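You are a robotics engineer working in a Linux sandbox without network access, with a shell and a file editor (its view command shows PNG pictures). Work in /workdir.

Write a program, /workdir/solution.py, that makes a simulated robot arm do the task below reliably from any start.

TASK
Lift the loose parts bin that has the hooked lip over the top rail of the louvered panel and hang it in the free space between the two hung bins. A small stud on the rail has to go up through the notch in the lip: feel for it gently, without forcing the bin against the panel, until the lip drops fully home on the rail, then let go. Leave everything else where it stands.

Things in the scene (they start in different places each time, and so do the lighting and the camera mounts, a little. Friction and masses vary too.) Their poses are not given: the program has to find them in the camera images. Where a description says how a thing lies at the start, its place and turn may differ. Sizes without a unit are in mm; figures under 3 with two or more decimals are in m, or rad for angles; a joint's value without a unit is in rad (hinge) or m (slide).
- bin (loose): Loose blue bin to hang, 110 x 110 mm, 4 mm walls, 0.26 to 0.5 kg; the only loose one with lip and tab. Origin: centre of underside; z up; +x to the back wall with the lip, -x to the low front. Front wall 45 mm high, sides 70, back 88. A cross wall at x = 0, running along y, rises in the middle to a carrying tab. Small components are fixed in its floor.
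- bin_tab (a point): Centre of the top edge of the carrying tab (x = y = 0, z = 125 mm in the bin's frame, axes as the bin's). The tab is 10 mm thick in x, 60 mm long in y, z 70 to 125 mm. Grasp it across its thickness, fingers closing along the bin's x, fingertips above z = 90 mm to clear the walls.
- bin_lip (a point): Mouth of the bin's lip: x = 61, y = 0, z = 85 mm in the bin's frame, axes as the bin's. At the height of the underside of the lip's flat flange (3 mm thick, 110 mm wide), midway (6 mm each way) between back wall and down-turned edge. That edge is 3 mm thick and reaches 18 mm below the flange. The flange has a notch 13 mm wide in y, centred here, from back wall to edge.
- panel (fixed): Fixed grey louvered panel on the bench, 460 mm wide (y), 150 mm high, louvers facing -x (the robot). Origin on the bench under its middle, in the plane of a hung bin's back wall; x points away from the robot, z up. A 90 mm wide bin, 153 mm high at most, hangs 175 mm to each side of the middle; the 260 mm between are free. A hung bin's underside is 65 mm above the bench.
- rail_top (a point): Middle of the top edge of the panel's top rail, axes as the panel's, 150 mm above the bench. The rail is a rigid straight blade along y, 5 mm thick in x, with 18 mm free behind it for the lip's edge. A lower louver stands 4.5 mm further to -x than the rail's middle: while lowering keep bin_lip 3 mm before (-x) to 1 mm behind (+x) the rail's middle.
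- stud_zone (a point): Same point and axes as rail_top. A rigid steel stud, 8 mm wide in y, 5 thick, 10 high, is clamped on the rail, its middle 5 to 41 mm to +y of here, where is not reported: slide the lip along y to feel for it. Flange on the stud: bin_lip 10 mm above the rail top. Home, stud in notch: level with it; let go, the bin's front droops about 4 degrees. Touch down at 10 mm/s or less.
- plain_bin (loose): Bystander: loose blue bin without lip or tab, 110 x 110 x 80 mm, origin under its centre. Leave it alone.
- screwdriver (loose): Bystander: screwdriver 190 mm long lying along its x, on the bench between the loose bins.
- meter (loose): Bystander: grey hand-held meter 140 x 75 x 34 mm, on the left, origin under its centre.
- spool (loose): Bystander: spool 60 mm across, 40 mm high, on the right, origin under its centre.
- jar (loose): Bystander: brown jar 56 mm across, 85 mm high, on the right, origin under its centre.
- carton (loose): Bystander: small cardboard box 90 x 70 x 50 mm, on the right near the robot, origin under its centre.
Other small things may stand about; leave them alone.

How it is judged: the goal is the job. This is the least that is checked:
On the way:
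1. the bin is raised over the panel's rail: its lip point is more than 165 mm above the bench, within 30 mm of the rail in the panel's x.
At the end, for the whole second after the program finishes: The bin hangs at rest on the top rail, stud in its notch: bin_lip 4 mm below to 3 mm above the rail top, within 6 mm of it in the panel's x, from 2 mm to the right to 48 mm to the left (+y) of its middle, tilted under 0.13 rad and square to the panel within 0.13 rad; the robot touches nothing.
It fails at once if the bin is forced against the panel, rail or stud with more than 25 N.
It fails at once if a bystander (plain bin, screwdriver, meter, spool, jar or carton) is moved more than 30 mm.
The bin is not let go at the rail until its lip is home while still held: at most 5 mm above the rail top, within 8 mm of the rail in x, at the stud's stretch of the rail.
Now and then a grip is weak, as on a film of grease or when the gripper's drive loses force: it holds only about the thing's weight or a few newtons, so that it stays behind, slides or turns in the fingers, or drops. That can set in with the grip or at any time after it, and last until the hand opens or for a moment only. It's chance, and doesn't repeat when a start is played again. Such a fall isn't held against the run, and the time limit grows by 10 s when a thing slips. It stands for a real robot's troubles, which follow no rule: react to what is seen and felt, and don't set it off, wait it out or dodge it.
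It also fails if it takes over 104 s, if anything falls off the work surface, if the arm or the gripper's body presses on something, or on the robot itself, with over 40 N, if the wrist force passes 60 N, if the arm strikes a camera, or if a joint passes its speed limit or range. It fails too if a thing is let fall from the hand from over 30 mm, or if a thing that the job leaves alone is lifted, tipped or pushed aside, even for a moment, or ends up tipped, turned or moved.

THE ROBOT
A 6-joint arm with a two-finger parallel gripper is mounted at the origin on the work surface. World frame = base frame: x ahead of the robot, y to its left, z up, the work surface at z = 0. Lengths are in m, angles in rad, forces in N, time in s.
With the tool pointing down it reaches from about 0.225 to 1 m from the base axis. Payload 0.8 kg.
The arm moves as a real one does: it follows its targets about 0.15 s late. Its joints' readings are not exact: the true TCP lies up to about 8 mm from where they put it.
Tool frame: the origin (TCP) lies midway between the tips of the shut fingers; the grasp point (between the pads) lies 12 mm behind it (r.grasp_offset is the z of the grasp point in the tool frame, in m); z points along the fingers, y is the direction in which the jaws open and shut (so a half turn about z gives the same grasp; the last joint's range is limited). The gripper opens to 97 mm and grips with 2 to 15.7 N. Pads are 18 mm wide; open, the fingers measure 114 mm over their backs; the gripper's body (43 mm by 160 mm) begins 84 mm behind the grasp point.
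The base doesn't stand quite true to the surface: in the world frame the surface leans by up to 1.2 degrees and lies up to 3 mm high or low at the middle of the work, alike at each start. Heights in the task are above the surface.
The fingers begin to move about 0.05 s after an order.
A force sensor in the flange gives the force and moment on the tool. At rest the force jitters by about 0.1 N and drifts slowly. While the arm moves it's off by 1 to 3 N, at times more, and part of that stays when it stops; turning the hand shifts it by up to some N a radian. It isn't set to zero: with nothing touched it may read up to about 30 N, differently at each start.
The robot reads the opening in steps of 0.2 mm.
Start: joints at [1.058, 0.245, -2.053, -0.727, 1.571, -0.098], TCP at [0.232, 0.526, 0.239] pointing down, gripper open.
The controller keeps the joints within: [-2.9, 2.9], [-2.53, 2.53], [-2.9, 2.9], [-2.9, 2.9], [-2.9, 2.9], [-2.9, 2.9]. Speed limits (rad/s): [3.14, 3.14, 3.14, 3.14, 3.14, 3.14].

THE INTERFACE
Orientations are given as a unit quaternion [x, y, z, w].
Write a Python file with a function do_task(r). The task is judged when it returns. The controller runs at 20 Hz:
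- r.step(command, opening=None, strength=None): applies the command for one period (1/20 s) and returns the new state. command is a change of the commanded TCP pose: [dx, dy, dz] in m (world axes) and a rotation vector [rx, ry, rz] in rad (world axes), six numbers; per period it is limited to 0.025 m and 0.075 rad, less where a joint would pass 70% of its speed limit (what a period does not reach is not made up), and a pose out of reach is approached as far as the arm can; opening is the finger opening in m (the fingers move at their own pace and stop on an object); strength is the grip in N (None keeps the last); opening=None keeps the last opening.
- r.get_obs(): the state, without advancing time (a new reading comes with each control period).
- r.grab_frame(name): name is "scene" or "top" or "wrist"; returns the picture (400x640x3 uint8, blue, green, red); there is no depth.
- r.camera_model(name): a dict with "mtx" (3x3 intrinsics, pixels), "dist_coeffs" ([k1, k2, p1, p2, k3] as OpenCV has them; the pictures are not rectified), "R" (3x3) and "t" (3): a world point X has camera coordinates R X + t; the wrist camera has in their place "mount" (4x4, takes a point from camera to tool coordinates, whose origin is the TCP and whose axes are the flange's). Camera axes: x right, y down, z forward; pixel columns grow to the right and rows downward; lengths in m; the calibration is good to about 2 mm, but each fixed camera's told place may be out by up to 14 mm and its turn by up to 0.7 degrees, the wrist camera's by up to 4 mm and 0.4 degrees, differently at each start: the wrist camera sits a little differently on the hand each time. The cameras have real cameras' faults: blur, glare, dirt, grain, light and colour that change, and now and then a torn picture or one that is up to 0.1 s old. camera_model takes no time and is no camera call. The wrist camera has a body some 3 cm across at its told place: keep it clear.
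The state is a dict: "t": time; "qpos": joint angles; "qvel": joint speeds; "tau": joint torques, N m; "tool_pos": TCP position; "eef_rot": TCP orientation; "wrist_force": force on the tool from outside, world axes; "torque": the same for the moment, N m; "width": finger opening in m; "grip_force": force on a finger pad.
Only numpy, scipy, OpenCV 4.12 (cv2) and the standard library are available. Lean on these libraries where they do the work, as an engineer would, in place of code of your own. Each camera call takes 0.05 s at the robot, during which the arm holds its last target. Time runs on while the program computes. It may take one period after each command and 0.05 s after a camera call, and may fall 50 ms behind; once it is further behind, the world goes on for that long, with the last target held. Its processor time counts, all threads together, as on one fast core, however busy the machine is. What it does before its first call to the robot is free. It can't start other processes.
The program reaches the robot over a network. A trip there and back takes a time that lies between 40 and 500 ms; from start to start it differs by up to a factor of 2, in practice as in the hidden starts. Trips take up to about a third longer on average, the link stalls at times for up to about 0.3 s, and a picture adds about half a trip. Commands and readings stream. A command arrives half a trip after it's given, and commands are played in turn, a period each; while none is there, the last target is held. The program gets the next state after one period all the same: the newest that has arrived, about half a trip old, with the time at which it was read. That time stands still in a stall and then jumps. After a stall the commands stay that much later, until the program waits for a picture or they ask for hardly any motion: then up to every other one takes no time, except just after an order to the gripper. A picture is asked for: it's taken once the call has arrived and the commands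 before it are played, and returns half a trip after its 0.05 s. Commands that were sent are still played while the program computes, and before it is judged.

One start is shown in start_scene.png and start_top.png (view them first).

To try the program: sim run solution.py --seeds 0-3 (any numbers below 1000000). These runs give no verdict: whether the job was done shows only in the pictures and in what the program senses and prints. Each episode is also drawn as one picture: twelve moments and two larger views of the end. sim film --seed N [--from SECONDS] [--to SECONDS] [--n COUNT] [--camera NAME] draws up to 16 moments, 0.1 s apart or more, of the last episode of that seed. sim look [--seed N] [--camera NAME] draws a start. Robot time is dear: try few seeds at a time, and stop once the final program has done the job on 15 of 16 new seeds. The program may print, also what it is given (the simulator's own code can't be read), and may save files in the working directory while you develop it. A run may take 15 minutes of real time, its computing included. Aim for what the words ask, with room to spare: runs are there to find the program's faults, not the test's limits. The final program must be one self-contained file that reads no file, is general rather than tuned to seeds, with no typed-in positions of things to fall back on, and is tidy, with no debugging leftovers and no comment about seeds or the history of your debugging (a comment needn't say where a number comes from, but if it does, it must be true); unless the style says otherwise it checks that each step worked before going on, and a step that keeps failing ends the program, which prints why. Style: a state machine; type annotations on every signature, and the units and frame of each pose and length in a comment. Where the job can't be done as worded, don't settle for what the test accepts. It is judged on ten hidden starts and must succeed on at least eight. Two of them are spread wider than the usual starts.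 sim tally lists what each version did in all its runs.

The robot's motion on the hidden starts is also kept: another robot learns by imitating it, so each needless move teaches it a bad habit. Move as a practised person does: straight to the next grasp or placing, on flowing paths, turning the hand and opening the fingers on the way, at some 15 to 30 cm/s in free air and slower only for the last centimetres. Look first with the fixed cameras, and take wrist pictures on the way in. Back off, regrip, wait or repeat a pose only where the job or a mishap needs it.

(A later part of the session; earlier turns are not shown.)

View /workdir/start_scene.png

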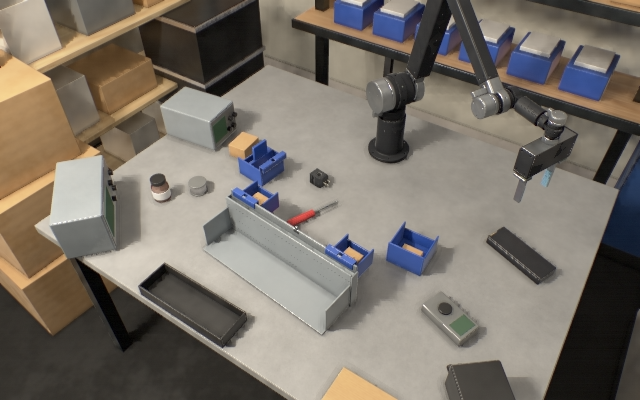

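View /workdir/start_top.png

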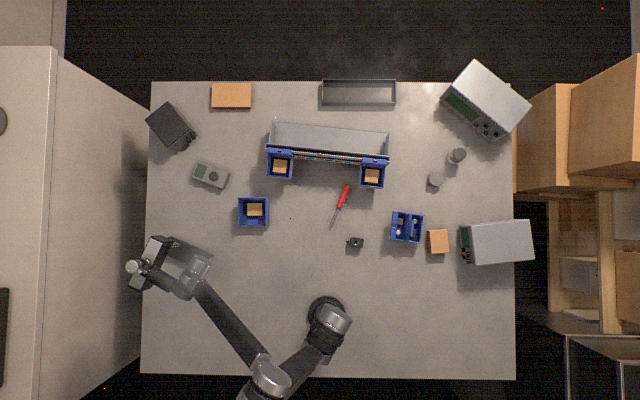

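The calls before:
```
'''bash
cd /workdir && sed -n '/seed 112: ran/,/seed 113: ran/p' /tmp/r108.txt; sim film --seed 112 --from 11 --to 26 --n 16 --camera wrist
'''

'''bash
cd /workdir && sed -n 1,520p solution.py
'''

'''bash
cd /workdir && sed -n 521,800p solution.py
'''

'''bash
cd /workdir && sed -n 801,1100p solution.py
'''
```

```text
seed 112: ran (49.48 s, 0.87 s of it while the program computed)
  peaks (forces smoothed over 0.04 s; joint_speed as a share of its limit): {'wrist_N': 7.09, 'joint_speed': 0.37}
  printed:
      0.0 s  LOCATE
      0.4 s  APPROACH
      2.6 s  GRASP
      4.1 s  CARRY
      7.0 s  ALIGN
      9.2 s  LOWER
     14.3 s  CHECK
     14.6 s  lip at x 1.7, y 19.0, 6.9 mm above the rail
     14.6 s  FEEL
     18.8 s  LOWER
     18.9 s  CHECK
     19.2 s  lip at x 1.7, y 18.6, 2.3 mm above the rail
     19.2 s  FEEL
     21.6 s  LOWER
     22.8 s  CHECK
     23.1 s  lip at x -0.5, y 22.4, -6.3 mm above the rail
     23.1 s  RELEASE
     24.8 s  the bin does not hang as it should
     24.8 s  RECOVER
     25.9 s  GRASP
     28.5 s  no firm grip on the tab (0.4 mm, 0.0 N)
     28.5 s  RECOVER
     30.4 s  GRASP
     32.9 s  no firm grip on the tab (0.4 mm, 0.0 N)
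     32.9 s  RECOVER
     34.7 s  GRASP
     37.4 s  no firm grip on the tab (0.4 mm, 0.0 N)
     37.4 s  RECOVER
     39.3 s  GRASP
     41.9 s  no firm grip on the tab (0.4 mm, 0.0 N)
     41.9 s  RECOVER
     43.8 s  GRASP
     46.3 s  no firm grip on the tab (0.4 mm, 0.0 N)
     46.3 s  RECOVER
    Stopped: GRASP was tried 6 times and the bin does not hang
seed 113: ran (26.09 s, 0.41 s of it while the program computed)
picture: /workdir/pics/part_1_112.png
```

```text
"""Hang the lipped parts bin on the top rail of the louvered panel.

Units are m, rad, N and s unless a comment says otherwise. A pose is a 4x4 matrix that takes
points from a thing's own frame to the world (= robot base) frame, unless said otherwise.
  bin frame:   origin under the bin's centre, z up, +x to the lip.
  panel frame: origin on the bench under the middle of the top rail, z up, +x away from the robot.
  tool frame:  origin at the TCP, z along the fingers, y the direction in which the jaws move.

The fixed cameras find the bin and the panel roughly. The wrist camera then measures the bin
before the grasp, and later the held lip, the rail and the stud in the same pictures, so that
the errors of the arm and of the camera's mount cancel. The last centimetres are done by feel.
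"""
from __future__ import annotations

import itertools
from enum import Enum, auto
from typing import Any, Callable, Optional, Sequence

import cv2
import numpy as np
from scipy.optimize import least_squares
from scipy.spatial.transform import Rotation

Array = np.ndarray
MM = 1e-3
PERIOD = 0.05  # s, one control period
QUARTERS = np.arange(4) * np.pi / 2
DOWN = np.diag([1.0, -1, -1, 1])  # turns a level pose into a TCP pose that points down


def boxes(*rows: Sequence[float]) -> Array:
    """Rows of (x0, x1, y0, y1, z0, z1) in mm -> array [box, axis, low/high] in m."""
    return np.array(rows, float).reshape(-1, 3, 2) * MM


# ---------------------------------------------------------------------------------- shapes
# Each shape is a set of boxes in the thing's own frame. A tint is how blue a box looks.
BIN = boxes((-55, 55, -55, 55, 0, 4), (-55, -51, -55, 55, 0, 45), (51, 55, -55, 55, 0, 88),
            (-55, 55, -55, -51, 0, 70), (-55, 55, 51, 55, 0, 70), (-5, 5, -55, 55, 0, 70),
            (-5, 5, -30, 30, 70, 125), (51, 70, -55, -6.5, 85, 88), (51, 70, 6.5, 55, 85, 88),
            (67, 70, -55, 55, 67, 88))
BIN_TINT = np.array([0.4] + [1.0] * 9)
PLAIN_BIN = boxes((-55, 55, -55, 55, 0, 4), (-55, -51, -55, 55, 0, 45), (51, 55, -55, 55, 0, 80),
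                  (-55, 55, -55, -51, 0, 65), (-55, 55, 51, 55, 0, 65), (-28, 28, -28, 28, 4, 35))
PLAIN_TINT = np.array([0.4, 1, 1, 1, 1, 0])
# A hung bin with its contents, the rail and the back plate: panel frame, moved to the bin's y.
HUNG_BIN = boxes((-95, -10, -45, 45, 65, 69), (-95, -91, -45, 45, 65, 105), (-14, -10, -45, 45, 65, 153),
                 (-95, -10, -45, -41, 65, 125), (-95, -10, 41, 45, 65, 125), (-14, 6, -45, 45, 150, 153),
                 (3, 6, -45, 45, 135, 153), (-78, -27, -25, 25, 69, 100),
                 (-2.5, 2.5, -55, 55, 0, 150), (20, 25, -55, 55, 0, 135))
HUNG_TINT = np.array([0.4, 1, 1, 1, 1, 1, 1, 0, 0, 0])
PANEL_FOOTPRINT = boxes((-5, 150, -230, 230, 0, 150), (-95, 0, 130, 230, 0, 150), (-95, 0, -230, -130, 0, 150))
HUNG_Y = 175 * MM                              # panel frame, to each side
LIP = np.array([61, 0, 85]) * MM               # bin frame, mouth of the lip
GRASP = np.array([0, 0, 98]) * MM              # bin frame, where the TCP goes
PINCH = np.array([0, 0, 110]) * MM             # bin frame, where the pads hold a fallen bin to stand it up
TAB_THICKNESS, TAB_LENGTH = 10 * MM, 60 * MM
# Rotation vectors: upright, leaning four ways, then on its back (propped by the lip), front and sides.
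FALLEN_ATTITUDES = ((0, 0, 0), (0, 0.5, 0), (0, -0.5, 0), (0.5, 0, 0), (-0.5, 0, 0),
                    (0, 1.35, 0), (0, -np.pi / 2, 0), (np.pi / 2, 0, 0), (-np.pi / 2, 0, 0))
RAIL_Z, STUD_HEIGHT = 150 * MM, 10 * MM        # panel frame
STUD_RANGE = (5 * MM, 41 * MM)                 # panel frame, y of the stud's middle
STUD_MARGIN = 10 * MM                          # for the fixed cameras' error in the panel's y
RAIL_BACK = 2.5 * MM                           # panel frame, x of the rail's back face
# Edges along y as seen from the front and above: panel-frame x, z, and whether it gets brighter (+)
# or darker (-) across them, by weight. The rail's foot, front and back, then the back plate's top.
PANEL_EDGES = ((-2.5 * MM, 120 * MM, 1), (-2.5 * MM, RAIL_Z, 1), (RAIL_BACK, RAIL_Z, -1.5),
               (20.5 * MM, 135 * MM, 1), (24.5 * MM, 135 * MM, -0.5))
MAX_LEAN = np.radians(1.2)                     # of the bench in the world frame

# ---------------------------------------------------------------------------------- motion
FREE_SPEED, NEAR_SPEED = 0.28, 0.15       # m/s
TOUCH_SPEED, SLIDE_SPEED = 0.0055, 0.006  # m/s; contacts are stiff and are felt a round trip late
TURN_SPEED = 1.15                # rad/s
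OPENING = 44 * MM                # between the fingers, around the tab
GRIP, SOFT_GRIP = 15.7, 6.0      # N; in the soft grip the bin can swivel and give way
MAX_GRASP_TILT = 0.35            # rad; a bin that leans more is stood up first
HOVER = 85 * MM                  # TCP above the grasp, for the wrist picture of the bin
TURNING_ROOM = 108 * MM          # from the tab to the panel or a hung bin, for the bin to turn freely
SEARCH_Z = 0.27                  # world frame, TCP while looking for a lost bin
SURVEY_X = -60 * MM              # panel frame, lip for the first look at the rail
ALIGN_X = -14 * MM               # panel frame, lip for the second look at the rail
LOWER_X = -0.9 * MM              # panel frame, lip while it is lowered
CROSS_HEIGHT = 46 * MM           # lip above the rail top while its edge passes over the stud
SLOW_HEIGHT = 34 * MM            # lip above the rail top where lowering by feel begins
HANG_TILT = np.radians(2)        # front up, which keeps the bin's underside clear of the lower louver
TOUCH_FORCE = 2.2                # N, upward force that counts as a touch
SIDE_FORCE = 5.0                 # N, sideways force that counts as a touch
MAX_TRIES = 6                    # entries into any one state
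TIME_LIMIT = 98.0                # s


class Failure(Exception):
    """The job cannot be finished."""


class BinLost(Exception):
    """The tab is no longer between the fingers."""


# ---------------------------------------------------------------------------------- geometry
def make_pose(position: Sequence[float], rotvec: Sequence[float] = (0, 0, 0)) -> Array:
    pose = np.eye(4)
    pose[:3, :3] = cv2.Rodrigues(np.array(rotvec, float))[0]
    pose[:3, 3] = position
    return pose


def apply(pose: Array, points: Sequence[float] | Array) -> Array:
    return np.asarray(points) @ pose[:3, :3].T + pose[:3, 3]


def inverse(pose: Array) -> Array:
    return np.linalg.inv(pose)


def yaw_of(pose: Array) -> float:
    return float(np.arctan2(pose[1, 0], pose[0, 0]))


def wrap(angle: float) -> float:
    return (angle + np.pi) % (2 * np.pi) - np.pi


def tilt_of(pose: Array) -> float:
    return float(np.arccos(np.clip(pose[2, 2], -1, 1)))


def shifted(pose: Array, offset: Sequence[float]) -> Array:
    """The pose moved by an offset in world axes."""
    return make_pose(offset) @ pose


def hand_shape(opening: float) -> Array:
    """Boxes in the tool frame around the fingers and the gripper's body, with a margin."""
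    inner, outer = opening / MM / 2 - 4, opening / MM / 2 + 12
    return boxes((-11, 11, inner, outer, -100, 3), (-11, 11, -outer, -inner, -100, 3), (-26, 26, -85, 85, -130, -93))


def from_panel(point: Array) -> Array:
    """Level vector to a point from the nearest part of the panel and its hung bins (panel frame)."""
    offsets = (np.r_[point[:2] - np.clip(point[:2], box[:2, 0], box[:2, 1]), 0] for box in PANEL_FOOTPRINT)
    return min(offsets, key=np.linalg.norm) - (1e-9, 0, 0)


# ---------------------------------------------------------------------------------- vision
class View:
    """An undistorted picture together with its camera's pose. Pixels are (column, row)."""

    def __init__(self, image: Array, model: dict, tool: Optional[Array] = None, opening: float = 0.0) -> None:
        self.mtx = np.array(model["mtx"], float)
        self.tool, self.opening = tool, opening  # wrist camera only: TCP pose, finger opening
        if tool is None:
            to_camera = make_pose(model["t"])
            to_camera[:3, :3] = model["R"]
            self.pose = inverse(to_camera)
        else:
            self.pose = tool @ np.array(model["mount"])
        if np.any(model["dist_coeffs"]):
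            image = cv2.undistort(image, self.mtx, np.array(model["dist_coeffs"]))
        blue, green, _ = cv2.split(cv2.GaussianBlur(image.astype(np.float32), (0, 0), 0.8))
        ratio = (blue[::6, ::6] + 1) / (green[::6, ::6] + 1)
        balance = float(np.median(ratio[ratio <= max(1.3, ratio.min())]))
        self.grey = green
        self.blue = blue - balance * green  # about zero on grey things
        self.purity = self.blue / (blue + 0.3 * float(green.mean()) + 1)  # hardly depends on shading

    def project(self, points: Array) -> Array:
        pixels = apply(inverse(self.pose), points) @ self.mtx.T
        return pixels[..., :2] / pixels[..., 2:]

    def rays(self, pixels: Array) -> Array:
        """World directions through the pixels."""
        to_world = self.pose[:3, :3] @ np.linalg.inv(self.mtx)
        return pixels @ to_world[:, :2].T + to_world[:, 2]

    def on_level(self, pixels: Array, z: float, frame: Array = np.eye(4)) -> Array:
        """Points seen at the pixels that lie at height z in a frame; given in that frame."""
        origin, rays = apply(inverse(frame), self.pose[:3, 3]), self.rays(pixels) @ frame[:3, :3]
        return origin + rays * (z - origin[2]) / rays[..., 2:]

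    def cast(self, pixels: Array, shape: Array, pose: Array) -> tuple[Array, Array]:
        """For each pixel, the box it sees (-1: none) and whether it sees that box's uppermost face."""
        rays = (self.rays(pixels.reshape(-1, 2)) @ pose[:3, :3]).T.astype(np.float32)
        faces = (shape - apply(inverse(pose), self.pose[:3, 3])[:, None]).astype(np.float32)
        slope = 1 / np.where(rays == 0, np.float32(1e-9), rays)
        low, high = faces[:, :, :1] * slope, faces[:, :, 1:] * slope
        enter, leave = np.minimum(low, high), np.maximum(low, high).min(axis=1)
        depth = enter.max(axis=1)
        depth[(depth > leave) | (leave < 0)] = np.inf
        box, ray = depth.argmin(axis=0), np.arange(rays.shape[1])
        hit = np.where(np.isfinite(depth[box, ray]), box, -1)
        top = enter[box, np.abs(pose[2, :3]).argmax(), ray] == depth[box, ray]
        return hit.reshape(pixels.shape[:-1]), top.reshape(pixels.shape[:-1])

    def covers(self, pixels: Array, shape: Array, pose: Array) -> Array:
        return self.cast(pixels, shape, pose)[0] >= 0

    def is_clear(self, pixels: Array) -> Array:
        """Which pixels are inside the picture and not behind the hand."""
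        clear = np.all((pixels > 3) & (pixels < np.array(self.grey.shape[::-1]) - 4), axis=-1)
        if self.tool is not None:
            clear &= ~self.covers(pixels, hand_shape(self.opening), self.tool)
        return clear


def sample(image: Array, pixels: Array) -> Array:
    """Interpolated values of an image at an array [..., n, 2] of pixels."""
    grid = pixels.reshape(-1, pixels.shape[-2], 2).astype(np.float32)
    values = cv2.remap(image, grid, None, cv2.INTER_LINEAR, borderMode=cv2.BORDER_REPLICATE)
    return values.reshape(pixels.shape[:-1])


def peak(curves: Array) -> tuple[Array, Array]:
    """Fractional index and height of each row's maximum; the height is 0 if it lies at an end."""
    best = curves.argmax(axis=1)
    index, rows = np.clip(best, 1, curves.shape[1] - 2), np.arange(len(curves))
    left, middle, right = (curves[rows, index + k] for k in (-1, 0, 1))
    offset = np.clip(0.5 * (left - right) / np.minimum(left - 2 * middle + right, -1e-9), -1, 1)
    return index + offset, np.where(best == index, middle, 0.0)


def match_shape(view: View, shape: Array, tint: Array, poses: Sequence[Array],
                reach: float) -> list[tuple[float, Array]]:
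    """Correlate drawings of a blue shape with the picture, for poses around one centre.

    Each drawing may shift by `reach` (m). Returns the correlation and the shifted pose of each.
    """
    low, high = shape[tint > 0, :, 0].min(axis=0), shape[tint > 0, :, 1].max(axis=0)
    centre = apply(poses[0], (low + high) / 2)
    cell = 3.6 * MM * view.mtx[0, 0] / np.linalg.norm(centre - view.pose[:3, 3])  # pixels per cell
    half, slack = 28, round(reach / (3.6 * MM))  # cells
    steps = np.arange(-half - slack, half + slack + 1) * cell
    middle = view.project(centre)
    grid = middle + np.stack(np.meshgrid(steps, steps), axis=-1)
    seen = sample(cv2.GaussianBlur(np.maximum(view.blue, 0), (0, 0), 0.4 * cell), grid)
    results = []
    for pose in poses:
        box, top = view.cast(grid[slack:-slack, slack:-slack], shape, pose)
        drawing = np.where(box >= 0, tint[box] * np.where(top, 1.0, 0.65), 0).astype(np.float32)
        scores = cv2.matchTemplate(seen, cv2.GaussianBlur(drawing, (0, 0), 0.7), cv2.TM_CCOEFF_NORMED)
        _, score, _, (column, row) = cv2.minMaxLoc(scores)
        spot = np.array([peak(scores[row][None])[0][0], peak(scores[:, column][None])[0][0]])
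        results.append((score, shifted(pose, view.on_level(middle + (spot - slack) * cell, centre[2]) - centre)))
    return results


def blue_spots(view: View, count: int) -> list[Array]:
    """Pixels at the middles of the most solidly blue, bin-sized patches within the arm's reach."""
    size = round(0.12 * view.mtx[0, 0] / (view.pose[2, 3] - 0.07))  # pixels across a bin
    level = cv2.blur(np.clip(cv2.blur(view.purity, (3, 3)), 0, 0.25), (size, size))
    level = cv2.blur(level, (size // 3, size // 3))
    spots = []
    while len(spots) < count:
        _, value, _, pixel = cv2.minMaxLoc(level)
        if value < 0.025:
            break
        cv2.circle(level, pixel, round(0.85 * size), 0, -1)
        x, y, _ = view.on_level(np.array(pixel, float), 0.07)
        if x > 0 and 0.2 < np.hypot(x, y) < 1.0:
            spots.append(np.array(pixel, float))
    return spots


def panel_between(left: Array, right: Array) -> Array:
    """Level pose midway between two world points, with its y towards the left one."""
    along = left - right
    return make_pose([*(left + right)[:2] / 2, 0], (0, 0, np.arctan2(-along[0], along[1])))


def find_panel(top: View, scene: View) -> Optional[Array]:
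    """Rough pose of the panel, from the pair of blue patches that looks most like its hung bins."""
    spots = sorted((top.on_level(pixel, 0.115) for pixel in blue_spots(top, 7)), key=lambda p: -p[1])
    best_score, best = 0.45, None
    for left, right in itertools.combinations(spots, 2):
        rough = panel_between(left, right)
        if abs(np.linalg.norm(left - right) - 2 * HUNG_Y) > 0.05 or abs(yaw_of(rough)) > 0.8:
            continue
        scores, ends = [], []
        for y in (HUNG_Y, -HUNG_Y):
            score, pose = match_shape(top, HUNG_BIN, HUNG_TINT, [rough @ make_pose((0.04, y, 0))], 0.03)[0]
            scores += [score, match_shape(scene, HUNG_BIN, HUNG_TINT, [pose], 0.05)[0][0]]
            ends.append(pose[:3, 3])
        score = np.mean(scores) - 5 * abs(np.linalg.norm(ends[0] - ends[1]) - 2 * HUNG_Y)
        if score > best_score:
            best_score, best = score, panel_between(*ends)
    return best


def match_turns(views: Sequence[View], shape: Array, tint: Array, position: Array,
                yaws: Array) -> list[tuple[float, Array]]:
    """Mean correlation and pose (as the first view has it) of a standing shape, best yaw first."""
    poses = [make_pose(position, (0, 0, yaw)) for yaw in yaws]
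    matches = [match_shape(view, shape, tint, poses, 0.05) for view in views]
    return sorted(((np.mean([score for score, _ in group]), group[0][1]) for group in zip(*matches)),
                  key=lambda match: -match[0])


def loose_spots(view: View, panel: Array, count: int) -> list[Array]:
    """Those of the blue patches that are not the hung bins."""
    spots = [(pixel, view.on_level(pixel, 0.115, panel)) for pixel in blue_spots(view, count)]
    return [pixel for pixel, (x, y, _) in spots if np.hypot(x + 0.045, abs(y) - HUNG_Y) > 0.05]


def find_bin(views: Sequence[View], panel: Array) -> Optional[Array]:
    """Rough pose of the lipped bin: the loose blue thing that is most like it, not like the plain one."""
    first = views[:1]
    best_score, best = 0.4, None
    for pixel in loose_spots(views[0], panel, 5):
        position = views[0].on_level(pixel, 0.06) * (1, 1, 0)
        square = match_turns(first, BIN, BIN_TINT, position, np.radians(np.arange(0, 90, 15)))[0][1]
        score, pose = match_turns(views, BIN, BIN_TINT, square[:3, 3], yaw_of(square) + QUARTERS)[0]
        plain = match_turns(views, PLAIN_BIN, PLAIN_TINT, square[:3, 3], yaw_of(square) + QUARTERS)[0][0]
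        if score > plain - 0.03 and 2 * score - plain > best_score:
            best_score, best = 2 * score - plain, pose
    if best is None:
        return None
    return match_turns(first, BIN, BIN_TINT, best[:3, 3], yaw_of(best) + np.radians(np.arange(-12, 13, 4)))[0][1]


def find_fallen(view: View, panel: Array) -> Optional[Array]:
    """Rough pose of the bin in a wrist picture, whichever way it lies after a fall."""
    corners = np.vstack([list(itertools.product(*box)) for box in BIN])
    middle = (corners.min(axis=0) + corners.max(axis=0)) / 2  # bin frame
    best_score, best = 0.75, None
    for pixel in loose_spots(view, panel, 3):
        spot = view.on_level(pixel, 0.06)
        plain = match_turns([view], PLAIN_BIN, PLAIN_TINT, spot * (1, 1, 0), np.radians(np.arange(0, 360, 20)))[0][0]
        for attitude in FALLEN_ATTITUDES:
            lying = make_pose((0, 0, 0), attitude) @ make_pose(-middle)
            centre = np.r_[spot[:2], panel[2, 3] - apply(lying, corners)[:, 2].min()]
            yaws = np.radians(np.arange(0, 360, 20))
            for step in (7, 0):  # degrees, for the next and finer round
                poses = [make_pose(centre, (0, 0, yaw)) @ lying for yaw in yaws]
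                matches = match_shape(view, BIN, BIN_TINT, poses, 0.04)
                (score, pose), yaw = max(zip(matches, yaws), key=lambda match: match[0][0])
                centre, yaws = apply(pose, middle), yaw + np.radians([-step, 0, step])
            if score > max(plain, best_score):
                best_score, best = score, pose
    return best


def rim_points(*rows: Sequence[float]) -> tuple[Array, Array]:
    """Points along level edges of the bin and the outward direction at each (bin frame).

    A row is (x0, y0, x1, y1, z) in mm, with the top face on its left; it is mirrored in y.
    """
    points, outward = [], []
    for x0, y0, x1, y1, z in rows:
        length = np.hypot(x1 - x0, y1 - y0)
        count = round(length / 2.5)
        for mirror in (1, -1):
            points.append(np.linspace((x0, mirror * y0, z), (x1, mirror * y1, z), 2 * count + 1)[1::2] * MM)
            outward += [np.array([y1 - y0, mirror * (x0 - x1), 0]) / length] * count
    return np.vstack(points), np.array(outward)


OUTER_EDGES = ((70, 0, 70, 55, 88), (70, 55, 51, 55, 88), (46, 55, -55, 55, 70), (-55, 48, -55, 0, 45))
INNER_EDGES = ((51, 55, 51, 0, 88), (-55, 51, -8, 51, 70), (8, 51, 46, 51, 70), (-51, 0, -51, 48, 45),
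               (56, 6.5, 66, 6.5, 88), (55, 0, 55, 6, 88), (67, 6, 67, 0, 88))
OUTER_RIM, WHOLE_RIM = rim_points(*OUTER_EDGES), rim_points(*OUTER_EDGES, *INNER_EDGES)


def visible_rim(view: View, pose: Array, rim: tuple[Array, Array]) -> tuple[Array, Array, Array]:
    """The rim points that show (bin frame), their pixels and the outward normals in the picture."""
    points, outward = rim
    pixels = view.project(apply(pose, points))
    along = view.project(apply(pose, points + MM * np.cross(outward, (0, 0, 1)))) - pixels
    normals = along[:, ::-1] * (1, -1) / np.linalg.norm(along, axis=1, keepdims=True)
    box, top = view.cast(view.project(apply(pose, points - 0.5 * MM * outward)), BIN, pose)
    keep = top & (box >= 0) & (np.abs(BIN[box, 2, 1] - points[:, 2]) < MM) & view.is_clear(pixels)
    return points[keep], pixels[keep], normals[keep]


def fit_bin(view: View, guess: Array, spread: Sequence[float]) -> tuple[float, Array]:
    """Fit the bin's rim to a wrist picture. Returns the share of the rim that fits, and the pose.

    `spread` is how far off the guess may be, in the bin's axes: x, y, z (m) and three turns (rad).
    """
    pivot = guess @ make_pose(GRASP)
    change = np.zeros(6)

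    def pose_for(scaled: Array) -> Array:
        return pivot @ make_pose(*np.split(scaled * spread, 2)) @ make_pose(-GRASP)

    def search(rim: tuple[Array, Array], reach: int) -> tuple[Array, Array, Array, Array]:
        """Rim points, their normals, the pixels where the blue ends, and how far off those are."""
        points, pixels, normals = visible_rim(view, pose_for(change), rim)
        if len(points) < 30:
            return points[:0], normals[:0], pixels[:0], np.array([np.inf])
        offsets = np.arange(-reach - 1, reach + 2)
        profiles = sample(view.blue, pixels[:, None] + offsets[:, None] * normals[:, None])
        index, step = peak(profiles[:, :-2] - profiles[:, 2:])
        found = step > max(0.2 * np.percentile(step, 75), 0.5)
        targets = pixels + (index - reach)[:, None] * normals
        return points[found], normals[found], targets[found], np.where(found, index - reach, np.inf)

    for rim, reach, loss in ((OUTER_RIM, 24, "soft_l1"), (OUTER_RIM, 10, "soft_l1"),  # reach in pixels
                             (WHOLE_RIM, 5, "soft_l1"), (WHOLE_RIM, 3, "cauchy")):
        points, normals, targets, _ = search(rim, reach)

        def misses(scaled: Array) -> Array:
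            error = view.project(apply(pose_for(scaled), points)) - targets
            return np.r_[np.sum(error * normals, axis=1), 2.5 * scaled]

        change = least_squares(misses, change, loss=loss, f_scale=0.7, max_nfev=10).x
    share = np.mean([np.mean(np.abs(search(rim, 4)[3]) < 1.5) for rim in (OUTER_RIM, WHOLE_RIM)])
    return float(share), pose_for(change)


def best_fit(view: View, guesses: Sequence[Array], spread: Sequence[float], least: float = 0.48) -> Optional[Array]:
    """The bin's pose from the first guess that fits well, else from the best with a share above `least`."""
    best_share, best = least, None
    for guess in guesses:
        share, pose = fit_bin(view, guess, spread)
        if share > best_share:
            best_share, best = share, pose
        if share > 0.7:
            break
    return best


def fit_fallen(view: View, guesses: Sequence[Array]) -> Optional[Array]:
    """The pose of a bin that may lean on something; the fit is strict, as it might also lie over."""
    return best_fit(view, guesses, (0.02, 0.02, 0.01, 0.2, 0.2, 0.2), least=0.65)


def lines_along_rail(view: View, panel: Array, xs: Array, z: float, ys: Array) -> Array:
    """Pixels [y, x] of a level grid of points given in the panel frame."""
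    grid = np.stack(np.broadcast_arrays(xs[None], ys[:, None], z), axis=-1)
    return view.project(apply(panel, grid))


def find_rail(view: View, panel: Array) -> Optional[Array]:
    """The panel's pose, shifted and turned so that its edges lie on those of a wrist picture."""
    xs, ys = np.arange(-22, 22.1, 0.5) * MM, np.arange(-50, 100, 6) * MM  # panel frame
    level = np.log(view.grey + 0.15 * view.grey.mean() + 1)
    best_score, best = 2.2, None
    for turn in np.radians(np.arange(-3, 3.1, 0.75)):
        pose = panel @ make_pose((0, 0, 0), (0, 0, turn))
        scores = -(xs / (25 * MM)) ** 2
        for x, z, weight in PANEL_EDGES:
            near, far = (sample(level, lines_along_rail(view, pose, xs + x + side * MM, z, ys)) for side in (-1.5, 1.5))
            scores += weight * np.tanh((far - near).mean(axis=0) / 0.15)
        if scores.max() > best_score:
            best_score, best = scores.max(), pose @ make_pose((xs[scores.argmax()], 0, 0))
    return best


def fit_rail(sights: Sequence[tuple[View, Array]], guess: Array) -> Optional[Array]:
    """Fit the panel's pose to the rail's back edge in wrist pictures, each with the held bin's pose.

    One picture leaves the rail's height as guessed; two from different places measure it.
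    """
    spread = np.array([0.03, 0.004, 0.01, 0.08])  # of the guess: x, z (m), roll, yaw (rad)
    pivot = make_pose((0, 0, RAIL_Z))
    ys, step = np.arange(-110, 128, 2) * MM, 0.4 * MM  # panel frame
    change = np.zeros(4)

    def pose_for(scaled: Array) -> Array:
        x, z, roll, yaw = scaled * spread
        return guess @ pivot @ make_pose((x, 0, z), (roll, 0, yaw)) @ inverse(pivot)

    for reach in (12, 6):  # steps to each side
        edges, offsets = [], np.arange(-reach - 1, reach + 2) * step
        for view, held in sights:
            grid = lines_along_rail(view, pose_for(change), RAIL_BACK + offsets, RAIL_Z, ys)
            ends = grid[:, [0, -1]]
            grid = grid[np.all(view.is_clear(ends) & ~view.covers(ends, BIN, held), axis=1)]
            if len(grid) < 8:
                return None
            profiles = sample(view.grey, grid)
            index, fall = peak(profiles[:, :-2] - profiles[:, 2:])
            pixels = grid[:, 0] + ((index + 1) / (len(offsets) - 1))[:, None] * (grid[:, -1] - grid[:, 0])
            edges.append((view, pixels[fall > max(0.4 * np.median(fall), 0.5)]))

        def misses(scaled: Array) -> list[Array]:
            """For each picture, how many pixels the edge points lie beside the model's edge."""
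            result = []
            for view, pixels in edges:
                (a,), (b,) = lines_along_rail(view, pose_for(scaled), np.array([RAIL_BACK]), RAIL_Z, ys[[0, -1]])
                result.append((pixels - a) @ ((b - a)[::-1] * (1, -1)) / np.linalg.norm(b - a))
            return result

        def costs(scaled: Array) -> Array:  # a picture's edge as a whole is good to about 0.7 pixels
            return np.concatenate([*(np.arcsinh(miss) / (0.7 * len(miss) ** 0.5) for miss in misses(scaled)), scaled])

        change = least_squares(costs, change, max_nfev=25).x
    fits = all(np.sum(np.abs(miss) < 1.5) >= 8 for miss in misses(change))
    return pose_for(change) if fits and abs(change[1]) < 3 else None


def find_stud(view: View, panel: Array) -> Optional[float]:
    """Panel-frame y of the stud, whose top shows against the dark slot; None if it is not clear."""
    step = 0.5 * MM
    ys = np.arange(STUD_RANGE[0] - 0.03, STUD_RANGE[1] + 0.03, step)
    grid = lines_along_rail(view, panel, np.linspace(-1, 1.5, 6) * MM, RAIL_Z + STUD_HEIGHT, ys)
    line = sample(view.grey, grid).mean(axis=1)
    kernel = np.r_[np.full(8, -1.0), np.ones(17) * 16 / 17, np.full(8, -1.0)] / 16  # 8 mm against its flanks
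    response = np.convolve(line, kernel, "valid")
    (index,), (height,) = peak(response[None])
    elsewhere = response[np.abs(np.arange(len(response)) - index) > 16]
    return float(ys[16] + index * step) if height > max(2.5 * elsewhere.max(), 2.0) else None


# ---------------------------------------------------------------------------------- arm
def pose_to_vector(tool: Array) -> Array:
    """TCP pose -> world x, y, z, and yaw, pitch, roll away from pointing down.

    The yaw is unwrapped about the arm's bearing, so straight lines keep the last joint in range.
    """
    yaw, pitch, roll = Rotation.from_matrix(tool[:3, :3] * (1, -1, -1)).as_euler("ZYX")
    bearing = np.arctan2(tool[1, 3], tool[0, 3]) - 0.11
    return np.r_[tool[:3, 3], bearing + wrap(yaw - bearing), pitch, roll]


def wrist_has_room(tool: Array) -> bool:
    """Whether the last joint stays clear of its limits at a TCP pose."""
    return abs(pose_to_vector(tool)[3] - np.arctan2(tool[1, 3], tool[0, 3]) + 0.11) < 2.7
```

```text

class Arm:
    """Smooth moves and pictures, on top of the robot's stepwise interface."""

    def __init__(self, robot: Any) -> None:
        self.robot = robot
        self.state = robot.get_obs()
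        self.target = pose_to_vector(self.tool)  # commanded TCP pose, world frame
        self.strength = GRIP
        self.holding = False  # whether the tab ought to be between the fingers
        self.fresh = True  # whether the last period brought a new reading

    @property
    def tool(self) -> Array:
        """Measured TCP pose."""
        return make_pose(self.state["tool_pos"], Rotation.from_quat(self.state["eef_rot"]).as_rotvec())

    def step(self, target: Optional[Array] = None, opening: Optional[float] = None) -> None:
        """One period towards a target (a pose vector, see pose_to_vector); watches the grip."""
        target = self.target if target is None else target
        turn = Rotation.from_euler("ZYX", target[3:]) * Rotation.from_euler("ZYX", self.target[3:]).inv()
        state = self.robot.step(np.r_[target[:3] - self.target[:3], turn.as_rotvec()], opening, self.strength)
        self.state, self.target, self.fresh = state, target, state["t"] > self.state["t"]
        if self.holding and self.state["width"] < TAB_THICKNESS / 2:
            self.holding = False
            raise BinLost

    def nudge(self, offset: Array) -> None:
        """One period that shifts the target by an offset in world axes."""
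        self.step(self.target + np.r_[offset, 0, 0, 0])

    def move(self, path: Sequence[tuple[Array, float]], opening: Optional[float] = None, blend: float = 0.5,
             stop: Optional[Callable[[], bool]] = None) -> bool:
        """Flow through (TCP pose, speed in m/s) waypoints; corners are rounded over `blend` s.

        Returns False if `stop` came true on the way; the arm is then called back to where that was.
        """
        knots, times = [self.target], [0.0]
        for pose, speed in path:
            knots.append(pose_to_vector(pose))
            change = knots[-1] - knots[-2]
            times.append(times[-1] + max(np.linalg.norm(change[:3]) / speed,
                                         np.linalg.norm(change[3:]) / TURN_SPEED, 1e-3))
        window = np.hanning(round(blend / PERIOD) + 2)[1:-1]
        clock = np.arange(2 - len(window), np.ceil(times[-1] / PERIOD) + len(window)) * PERIOD
        tracks = [np.convolve(np.interp(clock, times, values), window / window.sum(), "valid")
                  for values in np.transpose(knots)]
        for target in np.transpose(tracks):
            self.step(target, opening)
            opening = None
            if stop is not None and stop():
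                self.step(pose_to_vector(self.tool))
                return False
        return True

    def wait_for(self, condition: Callable[[], bool], timeout: float) -> bool:
        for _ in range(round(timeout / PERIOD)):
            self.step()
            if condition():
                return True
        return False

    def close_on(self, thickness: float, strength: float) -> bool:
        """Close the fingers; a grip that feels weak is taken again. Returns whether such a thing is held."""
        def is_firm() -> bool:
            return self.state["grip_force"] > strength / 2

        self.strength = strength
        for _ in range(2):
            self.step(opening=0.0)
            self.wait_for(lambda: self.state["grip_force"] > 0.5 and self.state["width"] < thickness + 3 * MM, 1.2)
            if abs(self.state["width"] - thickness) > 5 * MM:
                return False
            if is_firm() or self.wait_for(is_firm, 0.3):
                return True
            self.open_to(thickness + 20 * MM)
        return False

    def open_to(self, opening: float) -> None:
        """Open the fingers and wait until they are clear of what they held."""
        self.holding, clear = False, min(self.state["width"] + 8 * MM, opening - 2 * MM)
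        self.step(opening=opening)
        if not self.wait_for(lambda: self.state["width"] > clear, 2.0):
            raise Failure("the fingers do not open")

    def settle(self, joint_speed: float = 0.02) -> None:
        """Let the arm catch up with its target, until no joint is faster than this (rad/s)."""
        self.wait_for(lambda: np.abs(self.state["qvel"]).max() < joint_speed
                      and np.linalg.norm(self.state["tool_pos"] - self.target[:3]) < 5 * MM, 1.5)

    def look(self, camera: str) -> View:
        """Take a picture. For the wrist camera the arm has to be settled."""
        before = self.tool
        image, model = self.robot.grab_frame(camera), self.robot.camera_model(camera)
        self.state = self.robot.get_obs()
        if camera != "wrist":
            return View(image, model)
        if np.linalg.norm(self.state["tool_pos"] - self.target[:3]) > 8 * MM:  # a command was cut short
            self.target = pose_to_vector(self.tool)
        return View(image, model, shifted(self.tool, 0.3 * (before - self.tool)[:3, 3]), self.state["width"])


# ---------------------------------------------------------------------------------- the job
class State(Enum):
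    LOCATE = auto()    # find the bin and the panel with the fixed cameras
    APPROACH = auto()  # go over the bin and measure it with the wrist camera
    GRASP = auto()     # take the tab
    CARRY = auto()     # bring the bin before the panel and find the rail and the stud
    ALIGN = auto()     # bring the lip over the rail and measure again
    LOWER = auto()     # lower the lip until it touches
    CHECK = auto()     # see what it rests on
    FEEL = auto()      # slide the flange over the stud until the notch takes it
    RELEASE = auto()   # let go, withdraw and see that the bin hangs
    RECOVER = auto()   # find the bin again after it has left the fingers
    STAND_UP = auto()  # put a bin that has fallen over back on its base
    DONE = auto()


class Job:
    """The state machine: each state's method does its step, checks it and names the next state."""

    def __init__(self, robot: Any) -> None:
        self.arm = Arm(robot)
        self.aside = self.arm.tool                # TCP pose that leaves the fixed cameras a free view
        self.panel: Optional[Array] = None        # pose of the panel
        self.rail_measured = False                # whether the wrist camera has confirmed that pose
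        self.bin = np.eye(4)                      # pose of the bin when last seen
        self.located = np.eye(4)                  # pose of the bin according to the top camera
        self.first_place: Optional[Array] = None  # pose of the bin as the wrist camera first saw it
        self.disturbed = False                    # whether the bin may have come to rest askew
        self.in_hand = np.eye(4)                  # pose of the held bin in the tool frame
        self.tab_offset = 0.0                     # m, tool frame, y at which the wrist camera sees a held tab
        self.sight: Optional[tuple[View, Array]] = None  # first picture of the rail, and the bin's pose in it
        self.stud_y: Optional[float] = None       # m, panel frame, if the stud has been seen
        self.aim_x, self.aim_y = LOWER_X, float(np.mean(STUD_RANGE))  # m, panel frame, where the lip is lowered
        self.retry_x = itertools.cycle((2 * MM, -2 * MM, 0.0))  # m, added to LOWER_X after a catch on the way down
        self.home_below: Optional[float] = None   # m above the rail top; set once the notch has been felt
        self.free_force = np.zeros(3)             # N, world axes, wrist force with the bin hanging free

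    def run(self) -> None:
        state, entries = State.LOCATE, dict.fromkeys(State, 0)
        while state is not State.DONE:
            entries[state] += 1
            if entries[state] > MAX_TRIES:
                raise Failure(f"{state.name} was tried {MAX_TRIES} times and the bin does not hang")
            if self.arm.state["t"] > TIME_LIMIT:
                raise Failure(f"out of time before {state.name}")
            self.report(state.name)
            try:
                state = getattr(self, state.name.lower())()
            except BinLost:
                self.report("the bin has slipped out of the fingers")
                self.bin = self.arm.tool @ self.in_hand
                state = State.RECOVER
        self.report("the bin hangs on the rail")

    def report(self, text: str) -> None:
        print(f"{self.arm.state['t']:5.1f} s  {text}")

    # ------------------------------------------------------------------ helpers
    def lip_of(self, pose: Array) -> Array:
        """Lip of a bin with this pose: panel-frame x and y, and height above the rail top."""
        return apply(inverse(self.panel) @ pose, LIP) - (0, 0, RAIL_Z)

    def lip(self) -> Array:
        """The same for the held bin, now."""
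        return self.lip_of(self.arm.tool @ self.in_hand)

    def is_hooked(self, pose: Array) -> bool:
        x, y, height = self.lip_of(pose)
        return self.rail_measured and abs(x) < 0.015 and abs(y) < 0.1 and height > -0.02

    def tool_for_lip(self, x: float, y: float, height: float) -> Array:
        """TCP pose that holds the bin square to the panel with its lip there (see lip_of)."""
        lip = make_pose((x, y, RAIL_Z + height), (0, HANG_TILT, 0))
        return self.panel @ lip @ make_pose(-LIP) @ inverse(self.in_hand)

    def travel(self, goal: Array) -> list[tuple[Array, float]]:
        """Path for the empty hand to a TCP pose: straight, or bowed where that would pass near the base."""
        middle = (self.arm.target + pose_to_vector(goal)) / 2
        radius = np.hypot(*middle[:2])  # m from the base axis
        if radius > min(0.33, np.hypot(*goal[:2, 3]) - 0.02):
            return [(goal, FREE_SPEED)]
        via = make_pose([*middle[:2] * 0.35 / radius, middle[2]], (0, 0, middle[3])) @ DOWN
        return [(via, FREE_SPEED), (goal, FREE_SPEED)]

    def best_way_round(self, grasp: Array, carried: Array) -> Array:
        """Of a TCP pose and its half turn, the one with less turning to it and on to `carried @ grasp`."""
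        def cost(pose: Array) -> float:
            yaw, final_yaw = pose_to_vector(pose)[3], pose_to_vector(carried @ pose)[3]
            cramped = not (wrist_has_room(pose) and wrist_has_room(carried @ pose))
            return abs(yaw - self.arm.target[3]) + abs(final_yaw - yaw) + 100 * cramped

        return min((grasp, grasp @ make_pose((0, 0, 0), (0, 0, np.pi))), key=cost)

    def grasp_pose(self) -> Array:
        """TCP pose on the tab."""
        grasp = self.bin @ make_pose(GRASP, (0, 0, np.pi / 2)) @ DOWN
        return self.best_way_round(grasp, self.panel @ inverse(self.bin)) @ make_pose((0, -self.tab_offset, 0))

    def correct_panel(self, measured: Array) -> None:
        """Carry what the wrist camera saw of the bin over to the panel: the top camera's error, the bench."""
        lean = np.cross((0, 0, 1), measured[:3, 2])
        lean *= min(1.0, MAX_LEAN / (np.linalg.norm(lean) + 1e-9))
        apart = (self.panel[:3, 3] - self.located[:3, 3]) * (1, 1, 0)
        self.panel = make_pose(measured[:3, 3], lean) @ make_pose(apart, (0, 0, yaw_of(self.panel)))

    def measure_held_bin(self) -> tuple[View, Array]:
        """Take a wrist picture and update how the bin sits in the fingers. Returns it and the bin's pose."""
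        self.arm.settle()
        for _ in range(3):
            view = self.arm.look("wrist")
            pivot = view.tool @ self.in_hand @ make_pose(GRASP)
            guesses = [pivot @ make_pose((0, 0, -slide), (turn, 0, 0)) @ make_pose(-GRASP)
                       for turn in (0, 0.25, -0.25) for slide in (0, 0.012, 0.024)]
            pose = best_fit(view, guesses, (0.001, 0.008, 0.01, 0.1, 1e-4, 1e-4))  # the pads fix two turns
            if pose is not None:
                self.in_hand = inverse(view.tool) @ pose
                self.tab_offset = float(np.clip(apply(self.in_hand, GRASP)[1], -5 * MM, 5 * MM))
                return view, pose
            self.arm.step()
        raise Failure("the held bin cannot be made out in the wrist pictures")

    def found(self, pose: Array) -> State:
        """Note where the loose bin is and name the state that picks it up."""
        if self.first_place is None:
            if np.linalg.norm(pose[:3, 3] - self.located[:3, 3]) < 0.06:
                self.correct_panel(pose)
            self.first_place = pose
        self.bin = pose
        return State.GRASP if tilt_of(pose) < MAX_GRASP_TILT else State.STAND_UP

    def aim_at_stud(self) -> None:
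        """Aim the notch at the stud if it shows, else at the end of its range to feel from there."""
        self.stud_y = find_stud(self.sight[0], self.panel)
        self.aim_y = STUD_RANGE[0] - STUD_MARGIN if self.stud_y is None else self.stud_y

    def contact_force(self) -> Array:
        """Force on the held bin from what it touches (N, panel axes)."""
        return (self.arm.state["wrist_force"] - self.free_force) @ self.panel[:3, :3]

    def is_touching(self) -> bool:
        force = self.contact_force()
        return force[2] > TOUCH_FORCE or np.hypot(*force[:2]) > SIDE_FORCE

    def is_pressed(self) -> bool:
        """A touch that stands out from the force errors of a brisk move."""
        return bool(np.linalg.norm(self.contact_force()) > SIDE_FORCE)

    def nudge(self, offset: Sequence[float] | Array) -> None:
        """One period that shifts the hand by an offset in the panel's axes."""
        self.arm.nudge(self.panel[:3, :3] @ offset)

    def creep(self, speed_y: float, speed_z: float) -> None:
        """One period along the rail and up (m/s); across the rail the lip keeps its line but yields to a push."""
        if not self.arm.fresh:  # never press on blindly while the link stalls
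            self.arm.step()
            return
        push, _, load = self.contact_force()
        give = (push - np.clip(push, -1.5, 1.5)) * 0.6 * MM  # m/s
        self.aim_x += give * PERIOD
        steer = 1.5 * (self.aim_x - self.lip()[0]) * (load < TOUCH_FORCE / 2)  # under load the arm only flexes
        speed_x = np.clip(steer + give, -4 * MM, 4 * MM)
        self.nudge(np.array([speed_x, speed_y, speed_z]) * PERIOD)

    def ease_off(self) -> bool:
        """Take back the travel that was under way at a touch. Returns whether the touch was real."""
        force = self.contact_force()
        self.nudge(force / np.linalg.norm(force) * TOUCH_SPEED * 0.3)
        return self.arm.wait_for(lambda: self.arm.fresh and self.is_touching(), 0.2)

    # ------------------------------------------------------------------ states
    def locate(self) -> State:
        views = [self.arm.look("top"), self.arm.look("scene")]
        panel = find_panel(*views) if self.first_place is None else self.panel
        pose = None if panel is None else find_bin(views, panel)
        if pose is None:  # the arm may be hiding it
            self.report("the panel was not found" if panel is None else "the bin was not found")
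            self.arm.move([(make_pose((0, 0, 0), (0, 0, 0.3)) @ self.aside, FREE_SPEED)])
            self.arm.settle()
```

```text
            return State.LOCATE
        self.panel, self.bin, self.located = panel, pose, pose
        return State.APPROACH

    def approach(self) -> State:
        arm = self.arm
        arm.move(self.travel(shifted(self.grasp_pose(), (0, 0, HOVER))), OPENING, blend=0.6)
        arm.settle(0.1)
        view = arm.look("wrist")
        yaws = yaw_of(self.bin) + QUARTERS
        guesses = [pose for _, pose in match_turns([view], BIN, BIN_TINT, self.bin[:3, 3], yaws)]
        if self.disturbed:
            pose = fit_fallen(view, guesses)
        else:
            pose = best_fit(view, guesses, (0.02, 0.02, 0.008, 0.015, 0.015, 0.2))
        if pose is None:
            self.report("no upright bin is where it was expected")
            return State.RECOVER
        return self.found(pose)

    def grasp(self) -> State:
        arm, grasp, hooked = self.arm, self.grasp_pose(), self.is_hooked(self.bin)
        arm.move([(grasp @ make_pose((0, 0, -0.05)), NEAR_SPEED), (grasp, NEAR_SPEED)], OPENING, blend=0.4)
        if hooked:  # on the rail the bin cannot slide to meet the fingers
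            arm.settle()
        if not arm.close_on(TAB_THICKNESS, SOFT_GRIP if hooked else GRIP):
            self.report(f"no firm grip on the tab ({arm.state['width'] / MM:.1f} mm, {arm.state['grip_force']:.1f} N)")
            return State.RECOVER
        arm.holding, self.in_hand = True, inverse(grasp) @ self.bin
        if not hooked:
            return State.CARRY
        return State.CHECK if self.lip()[2] < STUD_HEIGHT * 0.65 else State.ALIGN

    def carry_path(self) -> list[tuple[Array, float]]:
        """Up, then level and by the shortest clear way round the hung bins, turning on the way."""
        start, end = self.arm.tool, self.tool_for_lip(SURVEY_X, np.mean(STUD_RANGE), CROSS_HEIGHT)
        a, b = (apply(inverse(self.panel), pose[:3, 3]) for pose in (start, end))  # panel frame
        lifted = np.r_[a[:2], b[2] + 0.008]  # this and the other TCP positions below: m, panel frame
        away = from_panel(lifted)
        gap = np.linalg.norm(away)
        clear = lifted + away / gap * max(TURNING_ROOM - gap, 0)  # the bin must not turn before it is here
        side = np.sign(a[1] - b[1])
        posts = [np.array([x, y, b[2]]) for x, y in  # panel frame, round the hung bin on this side
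                 ((-0.15, side * 0.34), (-0.22, side * 0.27), (-0.22, b[1] + side * 0.05))]
        for count in range(len(posts) + 1):
            corners = [clear, *posts[len(posts) - count:], b]
            track = np.vstack([np.linspace(p, q, 20) for p, q in itertools.pairwise(corners)])
            if min(np.linalg.norm(from_panel(point)) for point in track) > TURNING_ROOM - 0.005:
                break
        travelled = np.r_[0, np.cumsum(np.linalg.norm(np.diff(corners, axis=0), axis=1))]
        yaws = np.interp(travelled, (0, travelled[-1]), (pose_to_vector(start)[3], pose_to_vector(end)[3]))
        turning = [make_pose(apply(self.panel, point), (0, 0, yaw)) @ DOWN
                   for point, yaw in zip([lifted, *corners[:-1]], [yaws[0], *yaws])]
        path = [(shifted(start, (0, 0, 0.02)), NEAR_SPEED), *((pose, FREE_SPEED) for pose in [*turning, end])]
        if self.disturbed and gap < TURNING_ROOM:  # a fallen bin's lip may lie under a louver or a hung bin
            out = self.panel[:3, :3] @ (clear - lifted) * 0.6
            path[:2] = [(shifted(start, out + (0, 0, 0.02)), NEAR_SPEED / 2), (shifted(turning[0], out), FREE_SPEED)]
        return path

    def carry(self) -> State:
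        self.arm.move(self.carry_path(), blend=0.6)
        for back in (0.0, 0.015, 0.03):
            if back:
                self.arm.move([(self.tool_for_lip(SURVEY_X - back, self.aim_y, CROSS_HEIGHT), NEAR_SPEED)])
            self.sight = self.measure_held_bin()
            rough = find_rail(self.sight[0], self.panel)
            panel = None if rough is None else fit_rail([self.sight], rough)
            if panel is not None:
                self.panel, self.rail_measured = panel, True
                self.aim_at_stud()
                return State.ALIGN
        raise Failure("the rail cannot be made out in the wrist pictures")

    def align(self) -> State:
        arm, (_, y, height) = self.arm, self.lip()
        arm.strength = GRIP
        path = [(self.tool_for_lip(ALIGN_X, self.aim_y, CROSS_HEIGHT), NEAR_SPEED)]
        if self.is_hooked(arm.tool @ self.in_hand) and height < CROSS_HEIGHT - 8 * MM:  # unhook first
            path[:0] = [(self.tool_for_lip(LOWER_X, y, height + 8 * MM), 0.02),
                        (self.tool_for_lip(LOWER_X, y, CROSS_HEIGHT), 0.04)]
        elif height < CROSS_HEIGHT - 8 * MM:  # the bin has slid down in the fingers
            path.insert(0, (self.tool_for_lip(SURVEY_X / 2, y, CROSS_HEIGHT), NEAR_SPEED))
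        arm.move(path, blend=0.4)
        panel = fit_rail([self.sight, self.measure_held_bin()], self.panel)
        if panel is None:
            self.report("the rail does not show beside the lip")
            return State.CARRY if self.lip()[0] < ALIGN_X / 2 else State.ALIGN
        self.panel, self.home_below = panel, None
        self.aim_at_stud()
        self.free_force = np.array(arm.state["wrist_force"])
        short = self.aim_x - 1.5 * MM  # panel frame; joint friction carries the hand on as it turns downward
        arm.move([(self.tool_for_lip(short, self.aim_y, CROSS_HEIGHT - 3 * MM), 0.05),
                  (self.tool_for_lip(short, self.aim_y, SLOW_HEIGHT), 0.025)], blend=0.25, stop=self.is_pressed)
        return State.CHECK if self.is_pressed() else State.LOWER

    def lower(self) -> State:
        for _ in range(round(20 / PERIOD)):
            x, y, height = self.lip()
            if height < -7 * MM or (self.is_touching() and self.ease_off()):
                break
            off_x, off_y = self.aim_x - x, self.aim_y - y
            on_line = np.clip(2 - max(abs(off_x) / MM, abs(off_y) / (2 * MM)), 0, 1)
            # Along the rail the base joint sticks and jumps, so small errors there are left alone.
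            speed_y = np.clip(1.5 * off_y, -SLIDE_SPEED, SLIDE_SPEED) * (abs(off_y) > 1.3 * MM)
            self.creep(speed_y, -TOUCH_SPEED * on_line)
        return State.CHECK

    def check(self) -> State:
        _, held = self.measure_held_bin()
        x, y, height = self.lip_of(held)
        self.report(f"lip at x {x / MM:.1f}, y {y / MM:.1f}, {height / MM:.1f} mm above the rail")
        if abs(x) > 8 * MM or not -12 * MM < height < STUD_HEIGHT + 5 * MM:
            self.aim_x = LOWER_X + next(self.retry_x)
            return State.ALIGN
        if abs(held[:3, 1] @ self.panel[:3, 2]) > 0.05:  # it has turned in the fingers and rests on one corner
            self.arm.move([(self.tool_for_lip(self.aim_x, y, height + 3 * MM), 0.005)])
            return State.LOWER
        over_stud = self.stud_y is not None and abs(y - self.stud_y) < 2.5 * MM
        home_below = STUD_HEIGHT * (0.65 if over_stud else 0.45) if self.home_below is None else self.home_below
        return State.RELEASE if height < home_below else State.FEEL

    def feel(self) -> State:
        _, y, rest_height = self.lip()
        low, high = STUD_RANGE[0] - STUD_MARGIN, STUD_RANGE[1] + STUD_MARGIN
        goals = [high, low] if self.stud_y is None else [y + 7 * MM, y - 7 * MM, high, low]
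        for goal in goals:
            way = np.sign(goal - self.lip()[1])
            while way * (goal - self.lip()[1]) > 0 and self.arm.state["t"] < TIME_LIMIT:
                force, (_, y, height) = self.contact_force(), self.lip()
                blocked = -way * force[1] > SIDE_FORCE / 2 + 0.6 * max(force[2], 0)  # more than friction
                if blocked:
                    self.nudge((0, -way * 4 * MM, 1 * MM))
                    self.arm.wait_for(lambda: not self.is_touching(), 0.6)
                    self.aim_y, self.home_below = y - way * 2.5 * MM, 0.9 * STUD_HEIGHT
                    return State.LOWER
                if height < rest_height - 3 * MM:
                    self.aim_y, self.home_below = y, rest_height - STUD_HEIGHT / 2
                    return State.LOWER
                if force[2] < TOUCH_FORCE / 2:  # nothing under the flange: it may be over the notch
                    self.creep(0, -TOUCH_SPEED / 2)
                else:
                    self.creep(way * SLIDE_SPEED, np.clip(0.4 * MM * (force[2] - 3), -TOUCH_SPEED, TOUCH_SPEED))
        self.report("the notch did not find the stud")
        return State.ALIGN

    def release(self) -> State:
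        arm = self.arm
        self.bin = arm.tool @ self.in_hand
        self.panel = shifted(self.panel, (0, 0, max(self.lip()[2], -3 * MM)))  # the touch has shown the rail's height
        arm.open_to(OPENING)
        arm.move([(shifted(arm.tool, (0, 0, HOVER)), NEAR_SPEED)], blend=0.4)
        arm.settle()
        pose = best_fit(arm.look("wrist"), [self.bin], (0.01, 0.01, 0.01, 0.05, 0.1, 0.05))
        if pose is not None:
            x, _, height = self.lip_of(pose)
            if abs(x) < 10 * MM and abs(height) < 7 * MM:
                return State.DONE
        self.report("the bin does not hang as it should")
        return State.RECOVER

    def recover(self) -> State:
        arm, self.disturbed = self.arm, True
        if arm.state["width"] < OPENING / 2:
            arm.open_to(OPENING)
        above = make_pose([*self.bin[:2, 3], SEARCH_Z], (0, 0, arm.target[3])) @ DOWN
        rise = shifted(arm.tool, (0, 0, max(0.0, 0.2 - arm.tool[2, 3])))
        arm.move([(rise, NEAR_SPEED), (above, NEAR_SPEED)])
        arm.settle()
        view = arm.look("wrist")
        if self.is_hooked(self.bin):
            hung = [self.panel @ make_pose((0, self.lip_of(self.bin)[1], RAIL_Z + height), (0, -0.07, 0))
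                    @ make_pose(-LIP) for height in (0, STUD_HEIGHT)]
            pose = best_fit(view, hung, (0.01, 0.02, 0.01, 0.15, 0.1, 0.05))
            if pose is not None and self.is_hooked(pose):
                self.bin = pose
                return State.GRASP
        rough = find_bin([view], self.panel)
        pose = None if rough is None else fit_fallen(view, [rough])
        if pose is not None:
            return self.found(pose)
        rough = find_fallen(view, self.panel)
        if rough is None:  # not in the wrist picture: give the fixed cameras a free view
            arm.move(self.travel(self.aside))
            arm.settle()
            return State.LOCATE
        pose = fit_fallen(view, [rough]) if tilt_of(rough) < 1 else None
        if pose is None and tilt_of(rough) < MAX_GRASP_TILT:  # too near the picture's edge to be measured
            self.bin = rough
            return State.APPROACH
        return self.found(rough if pose is None else pose)

    def stand_up(self) -> State:
        """Pinch the tab along the axis of the tilt, so that the bin swivels upright as it is raised."""
        arm, up = self.arm, self.bin[2, :3]  # the world's z in the bin's axes
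        on_side = abs(up[1]) > abs(up[0])
        thickness, edge = (TAB_THICKNESS, np.array([0, 1, 0])) if on_side else (TAB_LENGTH, np.array([1, 0, 0]))
        jaws = self.bin[:3, :3] @ np.cross(edge, (0, 0, 1))
        foot = apply(self.bin, -0.055 * np.sign(up @ edge) * edge)  # world, middle of the base's lowest edge
        axis = np.cross(self.bin[:3, 2], (0, 0, 1))
        turn = axis / np.linalg.norm(axis) * tilt_of(self.bin)

        def raised(share: float) -> Array:
            """Pose of the bin after this share of its turn about the foot, which comes off the bench a little."""
            return make_pose(foot + (0, 0, 0.02 * share), share * turn) @ make_pose(-foot) @ self.bin

        def pinching(pose: Array, hand: Array) -> Array:
            """TCP pose, turned like `hand`, with the pads on the tab of a bin at this pose."""
            return shifted(hand, apply(pose, PINCH) + (0, 0, arm.robot.grasp_offset) - hand[:3, 3])

        hand = pinching(raised(1), make_pose((0, 0, 0), (0, 0, np.arctan2(-jaws[0], jaws[1]))) @ DOWN)
        hand = self.best_way_round(hand, self.first_place @ inverse(raised(1)))
        grasp, place = pinching(self.bin, hand), self.first_place @ inverse(raised(1)) @ hand
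        arm.move([(shifted(grasp, (0, 0, 0.2 - grasp[2, 3])), FREE_SPEED), (grasp, NEAR_SPEED)], thickness + 0.03)
        if arm.close_on(thickness, SOFT_GRIP):
            arc = [(pinching(raised(share), hand), 0.1) for share in (0.25, 0.5, 0.75, 1)]
            over = [(shifted(pose, (0, 0, SEARCH_Z + 0.02 - pose[2, 3])), NEAR_SPEED) for pose in (hand, place)]
            arm.move([*arc, *over, (shifted(place, (0, 0, 0.03)), NEAR_SPEED), (place, 0.04)],
                     stop=lambda: arm.state["width"] < thickness / 2)
            arm.settle()
        self.bin = shifted(self.first_place, (arm.tool - place)[:3, 3] * (1, 1, 0))
        arm.open_to(thickness + 0.03)
        return State.RECOVER


def do_task(r: Any) -> None:
    cv2.setNumThreads(1)
    try:
        Job(r).run()
    except Failure as reason:
        print(f"Stopped: {reason}")
```

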